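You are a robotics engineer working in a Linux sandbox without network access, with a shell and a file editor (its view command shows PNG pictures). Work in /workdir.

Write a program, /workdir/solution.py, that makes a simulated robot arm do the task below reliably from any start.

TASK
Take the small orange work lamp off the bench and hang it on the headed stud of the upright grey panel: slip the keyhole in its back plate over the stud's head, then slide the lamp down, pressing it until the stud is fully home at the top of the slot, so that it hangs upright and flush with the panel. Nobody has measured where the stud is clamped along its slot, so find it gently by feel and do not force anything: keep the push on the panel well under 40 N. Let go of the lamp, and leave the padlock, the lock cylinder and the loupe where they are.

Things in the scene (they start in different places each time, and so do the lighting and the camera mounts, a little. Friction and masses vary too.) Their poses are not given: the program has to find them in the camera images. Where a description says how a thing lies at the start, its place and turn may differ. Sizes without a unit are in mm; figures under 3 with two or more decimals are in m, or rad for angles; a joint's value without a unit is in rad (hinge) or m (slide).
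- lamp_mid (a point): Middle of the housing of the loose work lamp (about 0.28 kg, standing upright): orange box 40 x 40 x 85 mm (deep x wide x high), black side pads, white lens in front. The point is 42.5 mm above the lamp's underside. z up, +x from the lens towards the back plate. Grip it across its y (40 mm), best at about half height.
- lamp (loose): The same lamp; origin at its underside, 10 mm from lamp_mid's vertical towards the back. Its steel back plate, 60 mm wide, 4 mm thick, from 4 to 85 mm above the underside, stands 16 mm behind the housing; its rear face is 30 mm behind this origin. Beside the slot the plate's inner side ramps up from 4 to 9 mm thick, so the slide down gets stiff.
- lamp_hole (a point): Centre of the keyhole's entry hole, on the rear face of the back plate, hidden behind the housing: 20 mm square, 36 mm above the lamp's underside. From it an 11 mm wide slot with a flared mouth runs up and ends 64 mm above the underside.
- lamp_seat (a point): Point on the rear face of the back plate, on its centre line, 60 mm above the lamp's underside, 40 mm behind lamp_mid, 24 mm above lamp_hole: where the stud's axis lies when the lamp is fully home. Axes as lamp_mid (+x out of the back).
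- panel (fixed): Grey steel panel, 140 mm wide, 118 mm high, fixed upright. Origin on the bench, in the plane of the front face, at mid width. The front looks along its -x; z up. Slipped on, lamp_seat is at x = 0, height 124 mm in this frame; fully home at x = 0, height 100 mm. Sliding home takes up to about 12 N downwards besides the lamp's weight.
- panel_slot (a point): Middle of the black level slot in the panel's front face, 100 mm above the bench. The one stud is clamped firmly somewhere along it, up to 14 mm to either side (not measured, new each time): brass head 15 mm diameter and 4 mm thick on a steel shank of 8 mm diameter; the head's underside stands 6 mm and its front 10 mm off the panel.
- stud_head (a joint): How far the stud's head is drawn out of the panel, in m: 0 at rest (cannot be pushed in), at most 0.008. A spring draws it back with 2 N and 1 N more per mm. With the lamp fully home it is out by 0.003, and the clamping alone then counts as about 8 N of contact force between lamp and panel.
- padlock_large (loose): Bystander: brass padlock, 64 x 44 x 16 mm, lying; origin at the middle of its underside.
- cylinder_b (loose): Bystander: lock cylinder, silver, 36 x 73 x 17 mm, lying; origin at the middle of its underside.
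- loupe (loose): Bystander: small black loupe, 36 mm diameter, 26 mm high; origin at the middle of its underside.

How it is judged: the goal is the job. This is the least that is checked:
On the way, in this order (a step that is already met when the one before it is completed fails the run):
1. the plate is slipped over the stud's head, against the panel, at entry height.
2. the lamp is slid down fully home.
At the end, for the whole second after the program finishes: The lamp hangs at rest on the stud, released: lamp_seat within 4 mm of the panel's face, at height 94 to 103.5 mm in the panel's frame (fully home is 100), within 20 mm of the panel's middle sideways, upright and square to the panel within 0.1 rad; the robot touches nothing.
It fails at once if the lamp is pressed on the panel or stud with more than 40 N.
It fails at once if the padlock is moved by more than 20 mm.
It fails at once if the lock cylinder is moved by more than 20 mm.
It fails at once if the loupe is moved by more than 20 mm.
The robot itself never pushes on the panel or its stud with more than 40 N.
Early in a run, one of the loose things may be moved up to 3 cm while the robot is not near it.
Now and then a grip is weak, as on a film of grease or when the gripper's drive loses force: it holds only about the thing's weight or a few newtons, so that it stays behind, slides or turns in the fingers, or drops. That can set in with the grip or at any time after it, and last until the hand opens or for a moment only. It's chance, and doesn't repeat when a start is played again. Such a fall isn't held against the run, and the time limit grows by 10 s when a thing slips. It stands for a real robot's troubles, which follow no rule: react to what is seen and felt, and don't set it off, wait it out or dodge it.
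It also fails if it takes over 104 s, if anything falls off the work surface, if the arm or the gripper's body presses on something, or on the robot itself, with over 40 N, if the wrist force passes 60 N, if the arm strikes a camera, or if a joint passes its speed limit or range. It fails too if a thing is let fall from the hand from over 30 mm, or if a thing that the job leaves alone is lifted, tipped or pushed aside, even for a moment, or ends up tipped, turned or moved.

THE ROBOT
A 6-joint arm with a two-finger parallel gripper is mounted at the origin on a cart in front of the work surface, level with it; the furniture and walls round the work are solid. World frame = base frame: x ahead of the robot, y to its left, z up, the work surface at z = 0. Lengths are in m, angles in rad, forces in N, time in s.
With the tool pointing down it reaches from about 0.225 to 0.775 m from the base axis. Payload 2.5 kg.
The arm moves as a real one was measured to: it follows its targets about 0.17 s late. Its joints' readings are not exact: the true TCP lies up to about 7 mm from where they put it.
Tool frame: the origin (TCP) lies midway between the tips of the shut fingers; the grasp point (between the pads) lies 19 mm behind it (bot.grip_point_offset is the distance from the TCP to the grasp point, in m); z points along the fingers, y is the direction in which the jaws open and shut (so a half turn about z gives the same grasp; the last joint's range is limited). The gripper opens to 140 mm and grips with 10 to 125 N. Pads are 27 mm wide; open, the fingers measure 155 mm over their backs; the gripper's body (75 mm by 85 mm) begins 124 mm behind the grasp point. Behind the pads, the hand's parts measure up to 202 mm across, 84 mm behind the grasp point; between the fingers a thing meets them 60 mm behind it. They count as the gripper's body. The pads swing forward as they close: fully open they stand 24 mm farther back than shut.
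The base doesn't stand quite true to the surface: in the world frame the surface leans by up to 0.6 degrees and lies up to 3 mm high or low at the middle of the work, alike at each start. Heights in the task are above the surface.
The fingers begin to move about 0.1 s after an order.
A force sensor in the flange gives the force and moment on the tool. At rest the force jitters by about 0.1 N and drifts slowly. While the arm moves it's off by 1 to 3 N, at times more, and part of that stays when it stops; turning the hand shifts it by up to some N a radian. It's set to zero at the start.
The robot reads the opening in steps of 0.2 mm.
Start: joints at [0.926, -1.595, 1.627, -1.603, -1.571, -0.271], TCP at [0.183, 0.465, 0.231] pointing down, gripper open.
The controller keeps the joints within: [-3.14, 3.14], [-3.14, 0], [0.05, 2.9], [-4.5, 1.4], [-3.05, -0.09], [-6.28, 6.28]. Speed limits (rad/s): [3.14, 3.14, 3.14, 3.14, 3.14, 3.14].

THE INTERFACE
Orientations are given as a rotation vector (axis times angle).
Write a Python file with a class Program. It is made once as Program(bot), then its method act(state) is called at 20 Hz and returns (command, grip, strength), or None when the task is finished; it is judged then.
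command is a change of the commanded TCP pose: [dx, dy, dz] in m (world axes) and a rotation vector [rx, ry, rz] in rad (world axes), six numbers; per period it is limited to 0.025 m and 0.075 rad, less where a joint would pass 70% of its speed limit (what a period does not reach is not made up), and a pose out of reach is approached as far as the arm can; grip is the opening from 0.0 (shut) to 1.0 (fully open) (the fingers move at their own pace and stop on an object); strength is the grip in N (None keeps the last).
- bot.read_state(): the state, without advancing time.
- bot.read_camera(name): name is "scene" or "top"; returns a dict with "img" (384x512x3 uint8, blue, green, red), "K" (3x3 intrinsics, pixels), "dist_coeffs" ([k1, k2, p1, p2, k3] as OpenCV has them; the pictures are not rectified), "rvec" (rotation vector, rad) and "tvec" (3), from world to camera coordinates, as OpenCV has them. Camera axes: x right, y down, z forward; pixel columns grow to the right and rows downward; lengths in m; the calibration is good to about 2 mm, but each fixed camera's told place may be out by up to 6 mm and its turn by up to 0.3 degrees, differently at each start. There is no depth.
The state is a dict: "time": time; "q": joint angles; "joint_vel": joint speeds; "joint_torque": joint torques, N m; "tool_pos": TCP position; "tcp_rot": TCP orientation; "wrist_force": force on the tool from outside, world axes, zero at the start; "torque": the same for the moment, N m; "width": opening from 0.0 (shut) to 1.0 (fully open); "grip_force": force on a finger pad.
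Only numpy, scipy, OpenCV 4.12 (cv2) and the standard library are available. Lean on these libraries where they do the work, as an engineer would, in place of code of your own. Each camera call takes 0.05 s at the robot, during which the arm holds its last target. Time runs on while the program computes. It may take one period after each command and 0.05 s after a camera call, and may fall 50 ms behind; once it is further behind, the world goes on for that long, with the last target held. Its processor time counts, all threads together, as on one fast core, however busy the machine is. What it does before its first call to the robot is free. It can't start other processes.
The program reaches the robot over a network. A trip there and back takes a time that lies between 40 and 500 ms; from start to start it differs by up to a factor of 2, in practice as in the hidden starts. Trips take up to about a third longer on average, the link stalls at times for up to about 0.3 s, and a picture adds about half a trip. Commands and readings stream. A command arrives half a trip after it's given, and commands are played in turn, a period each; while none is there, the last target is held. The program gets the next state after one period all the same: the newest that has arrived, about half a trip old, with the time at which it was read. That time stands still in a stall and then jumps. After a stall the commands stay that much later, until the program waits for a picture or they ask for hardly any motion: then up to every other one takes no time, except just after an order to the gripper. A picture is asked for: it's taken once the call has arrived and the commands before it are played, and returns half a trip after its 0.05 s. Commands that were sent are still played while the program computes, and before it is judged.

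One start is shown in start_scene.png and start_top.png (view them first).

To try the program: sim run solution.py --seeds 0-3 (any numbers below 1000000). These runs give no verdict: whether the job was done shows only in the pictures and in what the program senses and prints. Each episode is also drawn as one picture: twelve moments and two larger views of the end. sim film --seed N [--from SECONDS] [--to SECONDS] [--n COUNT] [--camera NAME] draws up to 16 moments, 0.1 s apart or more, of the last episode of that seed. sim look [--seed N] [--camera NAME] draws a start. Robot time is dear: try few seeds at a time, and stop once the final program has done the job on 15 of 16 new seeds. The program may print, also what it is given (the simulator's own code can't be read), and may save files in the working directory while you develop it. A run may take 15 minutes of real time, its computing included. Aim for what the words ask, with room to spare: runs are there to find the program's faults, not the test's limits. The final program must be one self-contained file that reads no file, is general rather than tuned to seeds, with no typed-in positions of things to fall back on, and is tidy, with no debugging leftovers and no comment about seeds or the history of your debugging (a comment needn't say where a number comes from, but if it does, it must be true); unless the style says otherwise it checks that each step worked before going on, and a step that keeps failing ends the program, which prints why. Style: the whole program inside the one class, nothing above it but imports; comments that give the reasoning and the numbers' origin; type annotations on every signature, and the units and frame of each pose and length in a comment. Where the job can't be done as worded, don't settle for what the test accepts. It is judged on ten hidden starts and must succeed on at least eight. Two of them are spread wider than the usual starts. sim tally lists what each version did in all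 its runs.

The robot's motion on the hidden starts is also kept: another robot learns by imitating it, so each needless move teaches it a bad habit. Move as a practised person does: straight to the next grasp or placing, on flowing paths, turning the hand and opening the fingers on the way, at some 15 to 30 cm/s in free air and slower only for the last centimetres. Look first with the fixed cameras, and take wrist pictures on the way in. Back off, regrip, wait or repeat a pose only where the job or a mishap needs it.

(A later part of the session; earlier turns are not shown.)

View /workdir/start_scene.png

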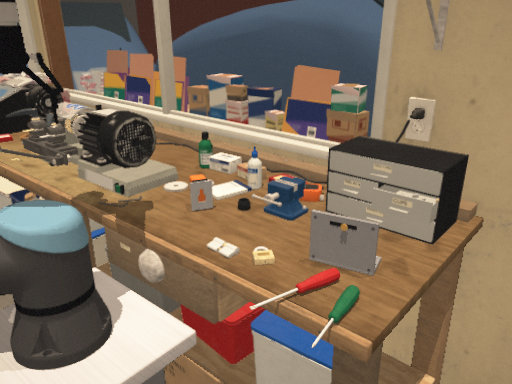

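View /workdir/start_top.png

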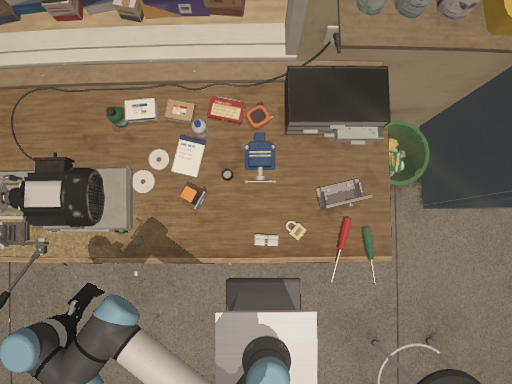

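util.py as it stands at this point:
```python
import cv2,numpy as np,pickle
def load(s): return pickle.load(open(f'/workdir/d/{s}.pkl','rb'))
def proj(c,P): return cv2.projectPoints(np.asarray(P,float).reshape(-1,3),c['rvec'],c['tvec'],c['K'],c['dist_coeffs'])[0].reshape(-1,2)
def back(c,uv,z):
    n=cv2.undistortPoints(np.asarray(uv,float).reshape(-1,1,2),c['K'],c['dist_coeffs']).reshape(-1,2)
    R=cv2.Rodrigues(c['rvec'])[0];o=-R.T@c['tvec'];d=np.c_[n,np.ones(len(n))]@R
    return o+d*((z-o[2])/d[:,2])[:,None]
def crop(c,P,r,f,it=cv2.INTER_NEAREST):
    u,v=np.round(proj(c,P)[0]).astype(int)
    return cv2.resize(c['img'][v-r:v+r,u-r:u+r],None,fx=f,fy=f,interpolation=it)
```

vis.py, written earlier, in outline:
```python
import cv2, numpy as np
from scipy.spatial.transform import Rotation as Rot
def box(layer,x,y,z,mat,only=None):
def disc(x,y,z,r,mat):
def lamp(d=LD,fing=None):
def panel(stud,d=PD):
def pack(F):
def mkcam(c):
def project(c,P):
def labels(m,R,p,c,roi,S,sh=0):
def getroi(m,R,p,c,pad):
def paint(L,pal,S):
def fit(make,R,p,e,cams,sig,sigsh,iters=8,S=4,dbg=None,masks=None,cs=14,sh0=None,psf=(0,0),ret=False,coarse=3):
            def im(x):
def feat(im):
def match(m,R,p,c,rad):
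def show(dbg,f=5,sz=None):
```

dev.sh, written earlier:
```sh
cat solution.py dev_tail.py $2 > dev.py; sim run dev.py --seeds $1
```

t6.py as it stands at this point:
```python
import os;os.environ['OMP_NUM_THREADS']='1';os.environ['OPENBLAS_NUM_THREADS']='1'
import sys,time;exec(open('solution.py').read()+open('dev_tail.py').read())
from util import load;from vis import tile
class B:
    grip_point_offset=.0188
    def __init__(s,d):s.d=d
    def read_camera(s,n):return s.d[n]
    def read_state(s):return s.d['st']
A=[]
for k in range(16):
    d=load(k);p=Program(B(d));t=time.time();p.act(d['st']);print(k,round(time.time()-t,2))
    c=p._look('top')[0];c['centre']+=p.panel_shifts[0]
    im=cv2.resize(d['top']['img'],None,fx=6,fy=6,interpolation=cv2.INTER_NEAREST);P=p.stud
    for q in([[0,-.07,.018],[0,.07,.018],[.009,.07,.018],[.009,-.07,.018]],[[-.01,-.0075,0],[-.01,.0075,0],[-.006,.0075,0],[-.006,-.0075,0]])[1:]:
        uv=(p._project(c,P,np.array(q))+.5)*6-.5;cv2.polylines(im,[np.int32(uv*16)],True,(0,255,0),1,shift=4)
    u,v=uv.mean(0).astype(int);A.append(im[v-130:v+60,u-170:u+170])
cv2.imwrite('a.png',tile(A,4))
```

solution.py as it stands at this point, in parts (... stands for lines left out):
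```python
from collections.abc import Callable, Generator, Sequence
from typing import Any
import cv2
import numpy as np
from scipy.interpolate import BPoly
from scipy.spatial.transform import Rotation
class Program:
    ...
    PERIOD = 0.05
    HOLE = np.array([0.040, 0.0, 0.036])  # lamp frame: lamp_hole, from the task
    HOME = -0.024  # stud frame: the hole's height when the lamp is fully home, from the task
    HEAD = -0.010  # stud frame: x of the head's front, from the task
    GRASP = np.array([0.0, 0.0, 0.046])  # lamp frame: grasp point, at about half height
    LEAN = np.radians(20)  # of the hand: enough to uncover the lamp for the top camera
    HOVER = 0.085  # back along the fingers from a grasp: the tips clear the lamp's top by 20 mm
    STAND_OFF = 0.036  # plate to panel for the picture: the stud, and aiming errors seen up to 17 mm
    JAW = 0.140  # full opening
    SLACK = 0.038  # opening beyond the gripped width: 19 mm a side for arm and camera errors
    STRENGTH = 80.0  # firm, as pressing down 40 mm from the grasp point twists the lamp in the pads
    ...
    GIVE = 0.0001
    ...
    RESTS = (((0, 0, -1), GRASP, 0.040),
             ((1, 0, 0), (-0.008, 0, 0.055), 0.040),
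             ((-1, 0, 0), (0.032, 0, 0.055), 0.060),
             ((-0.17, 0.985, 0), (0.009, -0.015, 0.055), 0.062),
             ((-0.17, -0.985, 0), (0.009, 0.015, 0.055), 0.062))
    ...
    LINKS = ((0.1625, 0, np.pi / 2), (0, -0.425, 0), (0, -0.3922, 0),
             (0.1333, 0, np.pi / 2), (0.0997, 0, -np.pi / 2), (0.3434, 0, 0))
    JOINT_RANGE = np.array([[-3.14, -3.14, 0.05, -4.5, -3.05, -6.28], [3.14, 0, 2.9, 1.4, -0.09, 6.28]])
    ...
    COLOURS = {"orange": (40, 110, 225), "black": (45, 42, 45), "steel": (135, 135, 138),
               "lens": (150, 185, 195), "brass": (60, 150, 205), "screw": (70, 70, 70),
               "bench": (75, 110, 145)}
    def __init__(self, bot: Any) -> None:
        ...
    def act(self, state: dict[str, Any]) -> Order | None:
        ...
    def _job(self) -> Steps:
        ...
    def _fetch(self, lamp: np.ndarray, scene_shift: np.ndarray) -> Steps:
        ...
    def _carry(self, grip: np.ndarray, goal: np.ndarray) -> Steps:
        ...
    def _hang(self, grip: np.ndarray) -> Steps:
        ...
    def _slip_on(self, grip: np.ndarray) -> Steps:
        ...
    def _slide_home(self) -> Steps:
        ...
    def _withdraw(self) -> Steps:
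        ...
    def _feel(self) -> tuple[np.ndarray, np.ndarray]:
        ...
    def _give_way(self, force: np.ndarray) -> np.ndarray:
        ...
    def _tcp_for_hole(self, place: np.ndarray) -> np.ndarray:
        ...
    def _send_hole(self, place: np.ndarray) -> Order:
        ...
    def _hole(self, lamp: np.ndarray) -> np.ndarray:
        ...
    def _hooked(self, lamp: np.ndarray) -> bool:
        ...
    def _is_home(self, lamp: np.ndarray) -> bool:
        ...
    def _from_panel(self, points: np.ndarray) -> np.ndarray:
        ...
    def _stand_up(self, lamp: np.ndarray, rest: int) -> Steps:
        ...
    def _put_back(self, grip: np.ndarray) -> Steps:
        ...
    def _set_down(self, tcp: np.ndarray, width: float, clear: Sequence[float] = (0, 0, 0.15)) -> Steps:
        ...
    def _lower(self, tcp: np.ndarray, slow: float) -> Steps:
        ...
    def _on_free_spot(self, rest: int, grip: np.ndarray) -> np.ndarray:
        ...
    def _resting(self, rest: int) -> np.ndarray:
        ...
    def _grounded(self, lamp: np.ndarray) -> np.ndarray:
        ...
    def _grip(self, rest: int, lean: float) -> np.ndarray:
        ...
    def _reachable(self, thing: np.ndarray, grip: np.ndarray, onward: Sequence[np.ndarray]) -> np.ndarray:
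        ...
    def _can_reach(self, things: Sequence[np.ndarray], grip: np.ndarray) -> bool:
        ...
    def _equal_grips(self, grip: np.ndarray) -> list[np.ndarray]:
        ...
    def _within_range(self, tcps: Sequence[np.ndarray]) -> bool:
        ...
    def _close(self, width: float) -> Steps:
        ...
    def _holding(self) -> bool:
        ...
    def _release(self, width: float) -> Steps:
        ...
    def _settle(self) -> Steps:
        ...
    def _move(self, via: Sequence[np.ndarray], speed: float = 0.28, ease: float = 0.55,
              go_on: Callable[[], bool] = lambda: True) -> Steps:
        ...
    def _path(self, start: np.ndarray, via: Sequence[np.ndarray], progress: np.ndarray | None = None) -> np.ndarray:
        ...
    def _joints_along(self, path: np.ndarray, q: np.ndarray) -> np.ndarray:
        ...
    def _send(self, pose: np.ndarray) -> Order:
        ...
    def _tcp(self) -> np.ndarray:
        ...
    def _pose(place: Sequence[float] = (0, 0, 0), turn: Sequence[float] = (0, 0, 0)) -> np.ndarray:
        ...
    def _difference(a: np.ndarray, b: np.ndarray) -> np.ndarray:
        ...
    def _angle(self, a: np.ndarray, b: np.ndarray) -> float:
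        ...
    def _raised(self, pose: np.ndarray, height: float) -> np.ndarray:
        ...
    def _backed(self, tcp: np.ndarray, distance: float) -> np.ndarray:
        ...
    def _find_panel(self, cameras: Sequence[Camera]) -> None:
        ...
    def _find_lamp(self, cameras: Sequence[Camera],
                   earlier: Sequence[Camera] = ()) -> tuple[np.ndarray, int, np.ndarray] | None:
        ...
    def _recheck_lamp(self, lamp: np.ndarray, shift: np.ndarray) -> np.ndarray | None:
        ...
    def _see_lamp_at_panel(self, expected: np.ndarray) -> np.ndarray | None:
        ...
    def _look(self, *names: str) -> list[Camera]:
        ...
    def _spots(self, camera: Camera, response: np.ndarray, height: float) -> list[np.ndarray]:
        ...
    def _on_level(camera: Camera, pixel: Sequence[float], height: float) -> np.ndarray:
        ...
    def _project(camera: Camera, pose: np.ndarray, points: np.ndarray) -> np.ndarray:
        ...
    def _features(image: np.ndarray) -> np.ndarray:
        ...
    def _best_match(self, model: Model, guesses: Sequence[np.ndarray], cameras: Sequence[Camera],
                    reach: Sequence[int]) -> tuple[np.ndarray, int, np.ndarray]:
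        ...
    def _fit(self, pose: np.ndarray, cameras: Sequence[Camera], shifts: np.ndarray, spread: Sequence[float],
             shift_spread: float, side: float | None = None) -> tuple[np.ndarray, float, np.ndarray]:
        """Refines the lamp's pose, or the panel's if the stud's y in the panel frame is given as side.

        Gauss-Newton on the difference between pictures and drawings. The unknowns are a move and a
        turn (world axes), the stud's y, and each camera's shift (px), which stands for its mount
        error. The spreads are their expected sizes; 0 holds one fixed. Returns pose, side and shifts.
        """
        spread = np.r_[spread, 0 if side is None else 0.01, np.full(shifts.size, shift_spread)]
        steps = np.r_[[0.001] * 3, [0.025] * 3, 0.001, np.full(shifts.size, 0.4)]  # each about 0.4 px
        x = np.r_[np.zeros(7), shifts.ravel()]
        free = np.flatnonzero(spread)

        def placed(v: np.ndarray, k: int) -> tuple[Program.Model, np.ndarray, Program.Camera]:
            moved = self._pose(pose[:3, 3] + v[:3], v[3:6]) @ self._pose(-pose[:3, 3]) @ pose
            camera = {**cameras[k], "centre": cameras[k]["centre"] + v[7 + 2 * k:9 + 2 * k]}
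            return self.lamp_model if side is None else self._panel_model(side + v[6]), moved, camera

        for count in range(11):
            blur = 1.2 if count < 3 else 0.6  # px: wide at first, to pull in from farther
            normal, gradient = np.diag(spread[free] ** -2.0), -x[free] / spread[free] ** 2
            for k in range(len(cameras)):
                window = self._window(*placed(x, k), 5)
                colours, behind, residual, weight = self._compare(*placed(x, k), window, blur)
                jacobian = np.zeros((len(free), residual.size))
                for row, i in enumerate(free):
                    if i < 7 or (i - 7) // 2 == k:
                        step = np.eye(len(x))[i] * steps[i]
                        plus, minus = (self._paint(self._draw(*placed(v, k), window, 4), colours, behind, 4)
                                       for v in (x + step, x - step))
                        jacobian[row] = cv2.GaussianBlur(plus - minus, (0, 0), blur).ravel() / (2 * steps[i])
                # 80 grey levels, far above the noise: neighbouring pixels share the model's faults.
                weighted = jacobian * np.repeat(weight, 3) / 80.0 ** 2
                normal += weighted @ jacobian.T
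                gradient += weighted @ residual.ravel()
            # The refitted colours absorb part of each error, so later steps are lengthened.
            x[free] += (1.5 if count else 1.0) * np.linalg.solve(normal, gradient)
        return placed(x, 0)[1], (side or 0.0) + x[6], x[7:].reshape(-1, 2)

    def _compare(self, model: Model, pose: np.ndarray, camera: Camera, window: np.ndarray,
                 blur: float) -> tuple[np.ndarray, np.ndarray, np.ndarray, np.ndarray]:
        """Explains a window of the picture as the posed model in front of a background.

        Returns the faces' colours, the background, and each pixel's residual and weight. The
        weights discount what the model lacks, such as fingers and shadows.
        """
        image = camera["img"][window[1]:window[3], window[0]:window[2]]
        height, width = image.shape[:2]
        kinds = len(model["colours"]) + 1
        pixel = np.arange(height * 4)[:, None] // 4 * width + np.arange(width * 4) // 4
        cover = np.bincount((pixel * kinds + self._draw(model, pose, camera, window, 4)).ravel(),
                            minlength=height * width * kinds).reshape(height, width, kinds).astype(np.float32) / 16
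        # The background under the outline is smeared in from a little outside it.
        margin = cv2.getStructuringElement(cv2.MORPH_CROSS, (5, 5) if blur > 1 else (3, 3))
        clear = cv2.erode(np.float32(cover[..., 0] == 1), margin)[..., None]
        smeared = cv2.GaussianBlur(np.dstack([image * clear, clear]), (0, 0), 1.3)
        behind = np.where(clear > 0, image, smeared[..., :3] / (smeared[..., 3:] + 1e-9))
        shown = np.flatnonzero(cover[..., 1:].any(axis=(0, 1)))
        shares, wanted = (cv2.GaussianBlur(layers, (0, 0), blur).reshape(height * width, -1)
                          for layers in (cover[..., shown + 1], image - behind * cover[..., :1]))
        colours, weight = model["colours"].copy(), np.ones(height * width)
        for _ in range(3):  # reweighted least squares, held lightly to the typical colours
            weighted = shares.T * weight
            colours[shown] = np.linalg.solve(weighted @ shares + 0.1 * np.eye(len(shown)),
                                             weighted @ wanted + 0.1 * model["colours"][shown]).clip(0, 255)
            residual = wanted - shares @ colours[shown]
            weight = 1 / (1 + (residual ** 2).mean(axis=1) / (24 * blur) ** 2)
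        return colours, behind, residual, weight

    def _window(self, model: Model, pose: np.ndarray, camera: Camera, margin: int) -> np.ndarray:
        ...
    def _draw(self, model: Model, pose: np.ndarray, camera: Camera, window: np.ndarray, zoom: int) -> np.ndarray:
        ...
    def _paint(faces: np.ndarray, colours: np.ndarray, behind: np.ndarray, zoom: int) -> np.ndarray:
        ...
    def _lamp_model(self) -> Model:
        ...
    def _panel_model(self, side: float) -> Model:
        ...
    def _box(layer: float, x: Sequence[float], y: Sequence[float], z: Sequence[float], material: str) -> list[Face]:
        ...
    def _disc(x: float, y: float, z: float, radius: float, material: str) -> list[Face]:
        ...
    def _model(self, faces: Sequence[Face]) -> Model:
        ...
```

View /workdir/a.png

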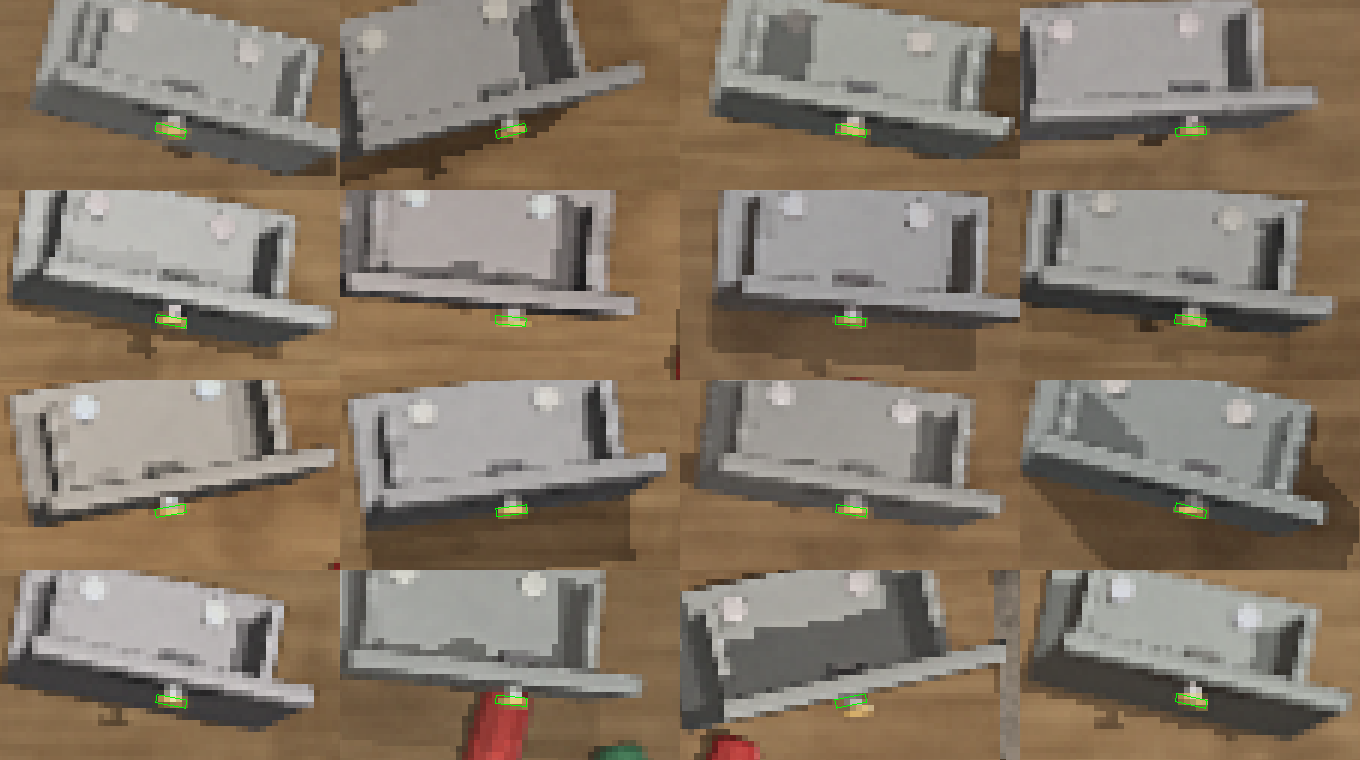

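```bash
cd /workdir; cat > t7.py <<'E'
import os;os.environ['OMP_NUM_THREADS']='1';os.environ['OPENBLAS_NUM_THREADS']='1'
import sys,time;exec(open('solution.py').read())
from util import load;from vis import tile
class B:
    grip_point_offset=.0188
    def __init__(s,d):s.d=d
    def read_camera(s,n):return s.d[n]
    def read_state(s):return s.d['st']
A=[];np.set_printoptions(linewidth=200,suppress=True)
for k in range(16):
    d=load(k);p=Program(B(d));cams=p._look('top','scene');a={}
    f=p._fit
    def spy(*x): r=f(*x);a.update(x=x,r=r);return r
    p._fit=spy;p._find_panel(cams);pose,side,sh=a['r'];m=p._panel_model(side)
    c=lambda s:{**cams[0],'centre':cams[0]['centre']+s}
    w=p._window(m,pose,c(sh[0]),9);g=np.arange(-4,5);t=time.time()
    C=np.array([[(1-p._compare(m,pose,c(sh[0]+(u,v)),w,.6)[3]).sum() for u in g] for v in g]);t=time.time()-t
    i=np.unravel_index(C.argmin(),C.shape);print(k,a['x'][2][0],g[i[1]],g[i[0]],C.min().round(),np.sort(C.ravel())[[1,4,9,20]].round(),round(t,2),p._best_match(m,[pose],[c(sh[0])],(5,))[2])
    if k in(14,5):print(C.round())
E
python3 t7.py
```

```text
0 [3. 4.] 0 0 163.0 [266. 301. 326. 358.] 0.16 [[0. 0.]]
1 [-2.  4.] 0 0 242.0 [314. 333. 380. 416.] 0.17 [[0. 0.]]
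2 [ 2. -1.] 0 0 253.0 [323. 352. 379. 419.] 0.16 [[0. 0.]]
3 [2. 2.] 0 0 190.0 [295. 323. 352. 389.] 0.15 [[0. 0.]]
4 [2. 4.] 0 0 260.0 [384. 444. 470. 504.] 0.16 [[0. 0.]]
5 [-3.  2.] 0 0 365.0 [402. 435. 461. 481.] 0.13 [[0. 0.]]
[[635. 612. 597. 622. 617. 654. 677. 671. 643.]
 [560. 547. 537. 566. 560. 603. 632. 638. 620.]
 [539. 507. 481. 505. 479. 522. 538. 544. 529.]
 [511. 493. 487. 523. 500. 562. 578. 575. 552.]
 [480. 435. 402. 413. 365. 426. 461. 470. 470.]
 [582. 553. 525. 538. 482. 524. 533. 520. 503.]
 [509. 491. 488. 521. 503. 553. 563. 561. 554.]
 [477. 453. 448. 468. 455. 494. 499. 500. 495.]
 [496. 468. 460. 473. 470. 506. 504. 497. 481.]]
6 [9. 5.] 0 0 172.0 [282. 304. 331. 378.] 0.14 [[0. 0.]]
7 [-2. -1.] 0 0 198.0 [284. 316. 342. 376.] 0.14 [[0. 0.]]
8 [6. 4.] 0 0 253.0 [344. 398. 410. 430.] 0.15 [[0. 0.]]
9 [5. 2.] 0 0 176.0 [281. 320. 337. 368.] 0.14 [[0. 0.]]
10 [4. 6.] 0 0 245.0 [302. 326. 363. 390.] 0.15 [[0. 0.]]
11 [-4.  1.] 0 0 214.0 [296. 322. 344. 386.] 0.16 [[0. 0.]]
12 [-2.  1.] 0 0 221.0 [315. 378. 400. 427.] 0.16 [[0. 0.]]
13 [-3.  0.] 0 0 255.0 [329. 382. 409. 450.] 0.15 [[0. 0.]]
14 [1. 2.] 4 4 650.0 [657. 667. 693. 726.] 0.18 [[0. 1.]]
[[732. 762. 775. 735. 768. 785. 750. 733. 729.]
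 [781. 792. 803. 732. 715. 730. 693. 672. 684.]
 [737. 726. 760. 710. 687. 731. 730. 715. 727.]
 [745. 754. 789. 773. 727. 763. 781. 755. 755.]
 [779. 794. 816. 822. 760. 791. 804. 780. 769.]
 [799. 819. 819. 817. 749. 740. 739. 711. 703.]
 [766. 761. 741. 743. 703. 657. 695. 716. 738.]
 [686. 720. 742. 785. 780. 718. 745. 745. 727.]
 [756. 774. 769. 771. 746. 658. 663. 667. 650.]]
15 [-2.  2.] 0 0 263.0 [358. 398. 428. 491.] 0.18 [[0. 0.]]
```

```bash
cd /workdir; cat > t8.py <<'E'
import os;os.environ['OMP_NUM_THREADS']='1';os.environ['OPENBLAS_NUM_THREADS']='1'
import sys,time,pickle,glob
src=open('solution.py').read();lam,early=float(sys.argv[1]),int(sys.argv[2])
src=src.replace("cv2.GaussianBlur(plus - minus, (0, 0), blur).ravel()","(cv2.GaussianBlur(plus - minus, (0, 0), blur)@M(side is not None and k==0,blur)).ravel()").replace("residual = wanted - shares @ colours[shown]","residual = (wanted - shares @ colours[shown])@M(model is not self.lamp_model and camera['eye'][2]>1,blur)")
if early: src=src.replace("count < 3","count < 5").replace("range(11)","range(13)")
exec(src)
def M(on,blur): return 1.5*(np.eye(3)-(1-lam)/3) if on and lam<1 and (blur>1 or not early) else np.eye(3)
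from util import load
class B:
    grip_point_offset=.0188
    def __init__(s,d):s.d=d
    def read_camera(s,n):return s.d[n]
    def read_state(s):return s.d['st']
np.set_printoptions(linewidth=200,suppress=True);o=[];bad=[]
for k in range(16):
    d=load(k);p=Program(B(d));cams=p._look('top','scene');a={}
    f=p._fit
    def spy(*x): r=f(*x);a.update(x=x,r=r);return r
    p._fit=spy;p._find_panel(cams);x=a['x']
    px=lambda r:p._project({**cams[0],'centre':cams[0]['centre']+r[2][0]},r[0],np.array([[-.008,r[1],.1]]))[0]
    ref=px(a['r']);o.append(ref)
    bad.append(sum(np.abs(px(f(x[0],x[1],x[2]+[s,(0,0)],*x[3:]))-ref).max()>.4 for s in((2,0),(-2,0),(0,2),(0,-2))))
print(sys.argv[1:],np.array(bad));np.save(f'px_{lam}_{early}.npy',o)
E
python3 t8.py 1 0 & python3 t8.py .3 0 & python3 t8.py .1 1 & python3 t8.py .3 1; wait; python3 -c "
import numpy as np,glob;np.set_printoptions(linewidth=200,suppress=True)
r=np.load('px_1.0_0.npy')
for f in sorted(glob.glob('px_0*')):print(f);print((np.load(f)-r).T.round(1))"
```

```text
['1', '0'] [0 0 0 0 0 0 0 0 0 0 0 0 0 0 2 0]
['.3', '0'] [0 0 0 0 0 0 0 0 0 0 0 0 0 0 0 0]
['.3', '1'] [0 0 0 0 0 0 0 0 0 0 0 0 0 0 0 0]
['.1', '1'] [0 0 0 0 0 0 0 0 0 0 0 0 0 0 0 0]
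px_0.1_1.npy
[[ 0.  -0.  -0.  -0.  -0.  -0.   0.  -0.  -0.  -0.  -0.  -0.  -0.  -0.   0.7  0.1]
 [-0.   0.  -0.   0.  -0.   0.   0.  -0.  -0.  -0.  -0.  -0.1 -0.  -0.   1.8 -0. ]]
px_0.3_0.npy
[[-0.  -0.  -0.1 -0.   0.1 -0.1 -0.1 -0.2 -0.2 -0.  -0.1 -0.  -0.1 -0.   0.5 -0.1]
 [-0.1 -0.1 -0.1 -0.1 -0.1 -0.1 -0.1 -0.2 -0.1 -0.1 -0.1 -0.  -0.1 -0.1  1.5 -0.2]]
px_0.3_1.npy
[[ 0.   0.  -0.   0.  -0.  -0.   0.  -0.  -0.   0.  -0.  -0.  -0.   0.   0.7  0. ]
 [-0.   0.  -0.   0.  -0.   0.   0.  -0.  -0.   0.  -0.  -0.  -0.   0.   1.8 -0. ]]
```

```bash
cd /workdir; python3 - <<'E'
s=open('solution.py').read()
s=s.replace("""        for count in range(11):
            blur = 1.2 if count < 3 else 0.6  # px: wide at first, to pull in from farther
""","""        for count in range(12):
            # The first rounds blur more (px) to pull in from farther, and go by colour more than by
            # brightness, so as not to settle on a shadow's edge.
            blur, mix = (1.2, 1.5 * (np.eye(3) - 0.7 / 3)) if count < 5 else (0.6, np.eye(3))
""")
s=s.replace("window, blur)\n","window, blur, mix)\n").replace("cv2.GaussianBlur(plus - minus, (0, 0), blur).ravel()","(cv2.GaussianBlur(plus - minus, (0, 0), blur) @ mix).ravel()")
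s=s.replace("                 blur: float) -> tuple","                 blur: float, mix: np.ndarray) -> tuple").replace("residual = wanted - shares @ colours[shown]","residual = (wanted - shares @ colours[shown]) @ mix")
s=s.replace("""each pixel's residual and weight. The
        weights discount what the model lacks, such as fingers and shadows.""","""each pixel's residual (its channels mixed
        by mix) and weight. The weights discount what the model lacks, such as fingers and shadows.""")
open('solution.py','w').write(s)
E
sed -i 's/^src=src.replace.*//; s/^if early.*//' t8.py; python3 t8.py 0.5 0;python3 -c "
import numpy as np,glob;np.set_printoptions(linewidth=200,suppress=True)
print((np.load('px_0.5_0.npy')-np.load('px_0.3_1.npy')).T.round(1))"; sh dev.sh 12-19 | grep -v drawn
```

```text
['0.5', '0'] [0 0 0 0 0 0 0 0 0 0 0 0 0 0 0 0]
[[ 0.   0.   0.  -0.   0.   0.1 -0.  -0.   0.  -0.  -0.   0.  -0.  -0.   0.  -0. ]
 [ 0.  -0.  -0.   0.  -0.  -0.  -0.  -0.   0.  -0.  -0.   0.  -0.  -0.  -0.   0. ]]
seed 12: ran (22.62 s, 1.12 s of it while the program computed)
  peaks (forces smoothed over 0.04 s; joint_speed as a share of its limit): {'wrist_N': 9.14, 'joint_speed': 0.38}
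  printed:
    panel [0.86 0.59] [ 0.573 -0.229  0.099] [-0.1  1.6  1.   0.5]
    find 0.7 [0.78 0.78] (array([ 0.383,  0.295, -0.   ]), 0, array([1.3, 0.4]))
    recheck [0.8] [-0. -0.  2.]
    see 9.0 [0.46 0.59] [-35.6   5.7  -2.4] [ 0.3 -0.2 -0.1]
    see 21.0 [0.65 0.79] [  0.4   0.8 -24.2] [ 1.7 -1.7  0.7]
    The lamp hangs fully home.
    log 22885 {'fetch/move': 4.5, 'fetch/close': 0.6, 'fetch/carry/move': 2.6, 'hang/settle': 0.4, 'hang/slip_on/move': 1.7, 'hang/slip_on': 3.5, 'hang/slide_home': 5.1, 'hang/release': 0.5, 'hang/move': 1.1}
    slip_on min [-2.5 -1.  -0.4] max [0.7 0.3 0.7] end [-0.6 -0.  -0.1]
    slide_home min [-8.5 -0.9 -0.1] max [0.7 1.5 9.2] end [ -0.7  -0.2 -24.8]
    release min [-5.7  0.3  5.2] max [-4.   1.1 11.4] end [ -0.7  -0.1 -24.7]
seed 13: ran (23.16 s, 1.12 s of it while the program computed)
  peaks (forces smoothed over 0.04 s; joint_speed as a share of its limit): {'wrist_N': 9.86, 'joint_speed': 0.57}
  printed:
    panel [0.91 0.51] [ 0.441 -0.242  0.099] [ 0.7 -0.9  0.7 -1.1]
    find 0.6 [0.83 0.79] (array([0.4  , 0.262, 0.001]), 0, array([-0.6, -0.2]))
    recheck [0.8] [ -6. -27.  -3.]
    see 9.6 [0.62 0.51] [-36.3   6.6  -4.3] [0.5 0.9 0.2]
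    see 21.5 [0.71 0.73] [ -0.4   0.4 -24.2] [ 0.9 -1.3  0.7]
    The lamp hangs fully home.
    log 24181 {'fetch/move': 4.7, 'fetch/close': 0.6, 'fetch/carry/move': 3.1, 'hang/settle': 0.6, 'hang/slip_on/move': 1.7, 'hang/slip_on': 3.4, 'hang/slide_home': 5.2, 'hang/release': 0.5, 'hang/move': 1.1}
    slip_on min [-3.4 -0.8 -0.7] max [0.3 0.4 0.7] end [-0.7 -0.  -0.1]
    slide_home min [-8.4 -1.  -0.7] max [1.6 1.3 9. ] end [ -0.7  -0.2 -25. ]
    release min [-4.9  0.3  2.9] max [ 0.1  2.4 11.6] end [ -0.7  -0.2 -24.9]
seed 14: ran (24.02 s, 1.17 s of it while the program computed)
  peaks (forces smoothed over 0.04 s; joint_speed as a share of its limit): {'wrist_N': 11.29, 'joint_speed': 0.41}
  printed:
    panel [0.8  0.57] [ 0.461 -0.291  0.099] [ 0.8  1.7  0.2 -0.7]
    find 0.7 [0.83 0.79] (array([0.386, 0.319, 0.001]), 0, array([ 0.1, -1.5]))
    recheck [0.81] [ 0.  0. -2.]
    see 9.5 [0.56 0.68] [-39.4   9.8  -2.8] [0.5 0.4 0.6]
    see 22.4 [0.69 0.76] [  0.9  -0.5 -24.6] [ 1.6 -1.4 -0.3]
    The lamp hangs fully home.
    log 29133 {'fetch/move': 4.6, 'fetch/close': 0.6, 'fetch/carry/move': 3.0, 'hang/settle': 0.4, 'hang/slip_on/move': 1.9, 'hang/slip_on': 3.6, 'hang/slide_home': 5.8, 'hang/release': 0.5, 'hang/move': 1.1}
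    slip_on min [-2.1 -0.8 -0.5] max [0.6 0.  0.7] end [-0.5 -0.  -0.1]
    slide_home min [-7.2 -1.1 -0.2] max [1.6 1.7 9.6] end [ -0.4  -0.3 -26. ]
    release min [-2.9  0.8  4.6] max [-0.8  3.3 14. ] end [ -0.3  -0.4 -25.8]
seed 15: ran (22.87 s, 1.14 s of it while the program computed)
  peaks (forces smoothed over 0.04 s; joint_speed as a share of its limit): {'wrist_N': 8.84, 'joint_speed': 0.22}
  printed:
    panel [0.85 0.62] [ 0.569 -0.273  0.1  ] [-1.2  1.1  1.1  0.5]
    find 0.6 [0.72 0.78] (array([0.5, 0.2, 0. ]), 0, array([ 0.8, -0.8]))
    recheck [0.82] [-0. -0.  2.]
    see 9.0 [0.52 0.5 ] [-32.5   1.6  -0.1] [ 0.5 -0.5 -0. ]
    see 21.3 [0.58 0.78] [  0.9   0.5 -23.8] [ 1.8 -1.7  0.4]
    The lamp hangs fully home.
    log 27321 {'fetch/move': 4.8, 'fetch/close': 0.5, 'fetch/carry/move': 2.3, 'hang/settle': 0.6, 'hang/slip_on/move': 1.6, 'hang/slip_on': 3.8, 'hang/slide_home': 5.4, 'hang/release': 0.5, 'hang/move': 1.1}
    slip_on min [-2.2 -0.6 -0.7] max [0.8 0.6 0.3] end [ 0.  -0.  -0.1]
    slide_home min [-7.4 -0.7 -0.8] max [1.9 1.4 9.3] end [  0.1  -0.2 -24.9]
    release min [-4.9  0.7  5.4] max [-4.1  1.7 11. ] end [  0.1  -0.1 -24.8]
seed 16: ran (22.63 s, 1.02 s of it while the program computed)
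  peaks (forces smoothed over 0.04 s; joint_speed as a share of its limit): {'wrist_N': 10.41, 'joint_speed': 0.46}
  printed:
    panel [0.82 0.61] [ 0.564 -0.193  0.1  ] [ 2.6  1.7  0.4 -0.3]
    find 0.8 [0.78 0.77] (array([ 0.399,  0.331, -0.001]), 0, array([ 0. , -1.4]))
    recheck [0.8] [ -6. -17. -30.]
    see 9.0 [0.51 0.51] [-38.7   3.7  -0.4] [0.3 0.3 0.2]
    see 21.0 [0.69 0.75] [  0.8   1.4 -23.8] [ 2.  -2.1  0.9]
    The lamp hangs fully home.
    log 19342 {'fetch/move': 4.6, 'fetch/close': 0.6, 'fetch/carry/move': 2.6, 'hang/settle': 0.4, 'hang/slip_on/move': 1.8, 'hang/slip_on': 3.4, 'hang/slide_home': 5.2, 'hang/release': 0.6, 'hang/move': 1.1}
    slip_on min [-2.5 -0.6 -0.3] max [0.3 0.5 0.7] end [-1.1 -0.  -0.1]
    slide_home min [-8.5 -1.2 -0.3] max [1.3 0.9 9.4] end [ -1.   -0.2 -24.8]
    release min [-5.5 -0.3  2.5] max [-0.1  1.5 12.1] end [ -0.9  -0.1 -24.7]
seed 17: ran (22.39 s, 1.14 s of it while the program computed)
  peaks (forces smoothed over 0.04 s; joint_speed as a share of its limit): {'wrist_N': 8.75, 'joint_speed': 0.44}
  printed:
    panel [0.6  0.63] [ 0.551 -0.315  0.099] [ 1.8  2.9  1.  -1. ]
    find 0.6 [0.82 0.83] (array([ 0.421,  0.137, -0.   ]), 0, array([ 0.3, -1.5]))
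    recheck [0.84] [ 0.  0. -4.]
    see 9.0 [0.72 0.48] [-30.7   9.2  -0.9] [ 0.5 -0.7  0.2]
    see 20.8 [0.76 0.74] [  0.1   1.  -24.5] [ 0.6 -1.   1.2]
    The lamp hangs fully home.
    log 31499 {'fetch/move': 4.8, 'fetch/close': 0.6, 'fetch/carry/move': 2.3, 'hang/settle': 0.5, 'hang/slip_on/move': 1.6, 'hang/slip_on': 3.5, 'hang/slide_home': 5.1, 'hang/release': 0.5, 'hang/move': 1.1}
    slip_on min [-2.2 -0.8 -0.4] max [0.5 0.2 0.3] end [-0.6 -0.  -0.1]
    slide_home min [-7.4 -1.  -0.3] max [0.8 1.8 9.2] end [ -0.7  -0.3 -24.6]
    release min [-4.7  0.4  2.8] max [-0.1  2.5 11.2] end [ -0.7  -0.2 -24.5]
seed 18: ran (21.7 s, 1.07 s of it while the program computed)
  peaks (forces smoothed over 0.04 s; joint_speed as a share of its limit): {'wrist_N': 10.11, 'joint_speed': 0.43}
  printed:
    panel [0.88 0.61] [ 0.479 -0.14   0.098] [-1.8  1.5  0.5  0.2]
    find 0.6 [0.82 0.8 ] (array([ 0.491,  0.246, -0.001]), 0, array([ 1.1, -1. ]))
    recheck [0.77] [  3.  29. -10.]
    see 8.8 [0.61 0.5 ] [-32.9   4.6   1.3] [ 0.9 -1.1 -0. ]
    see 20.1 [0.72 0.71] [  0.   -0.  -24.2] [ 1.  -1.2  0.5]
    The lamp hangs fully home.
    log 13962 {'fetch/move': 4.9, 'fetch/close': 0.6, 'fetch/carry/move': 2.2, 'hang/settle': 0.4, 'hang/slip_on/move': 1.6, 'hang/slip_on': 3.7, 'hang/slide_home': 4.6, 'hang/release': 0.4, 'hang/move': 1.1}
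    slip_on min [-3.5 -0.9 -0.1] max [0.6 0.4 0.9] end [-0.2 -0.  -0.2]
    slide_home min [-9.  -1.  -0.2] max [0.2 0.6 9.1] end [ -0.5  -0.1 -24.2]
    release min [-7.7  0.1  5.3] max [-4.6  0.8 10.5] end [ -0.5  -0.1 -24.1]
seed 19: ran (21.53 s, 1.11 s of it while the program computed)
  peaks (forces smoothed over 0.04 s; joint_speed as a share of its limit): {'wrist_N': 9.07, 'joint_speed': 0.28}
  printed:
    panel [0.86 0.56] [ 0.554 -0.171  0.098] [-0.9 -1.1 -0.9  1. ]
    find 0.6 [0.89 0.79] (array([ 0.387,  0.327, -0.001]), 0, array([-0.6,  0.8]))
    recheck [0.8] [-0. -0.  8.]
    see 8.5 [0.59 0.43] [-33.8   6.    0. ] [ 0.8 -0.9 -0.2]
    see 19.9 [0.7  0.69] [  0.    0.3 -23.8] [ 2.  -1.4  0.7]
    The lamp hangs fully home.
    log 17080 {'fetch/move': 4.3, 'fetch/close': 0.6, 'fetch/carry/move': 2.5, 'hang/settle': 0.4, 'hang/slip_on/move': 1.6, 'hang/slip_on': 3.2, 'hang/slide_home': 5.0, 'hang/release': 0.5, 'hang/move': 1.1}
    slip_on min [-2.  -0.4 -0.6] max [1.  0.5 0.4] end [-1.2 -0.  -0.1]
    slide_home min [-8.1 -0.4 -0.5] max [1.4 1.9 9. ] end [ -1.1  -0.1 -24.6]
    release min [-5.7 -0.6  2.5] max [ 0.6  1.1 10.1] end [ -1.1  -0.  -24.5]
8 run
```

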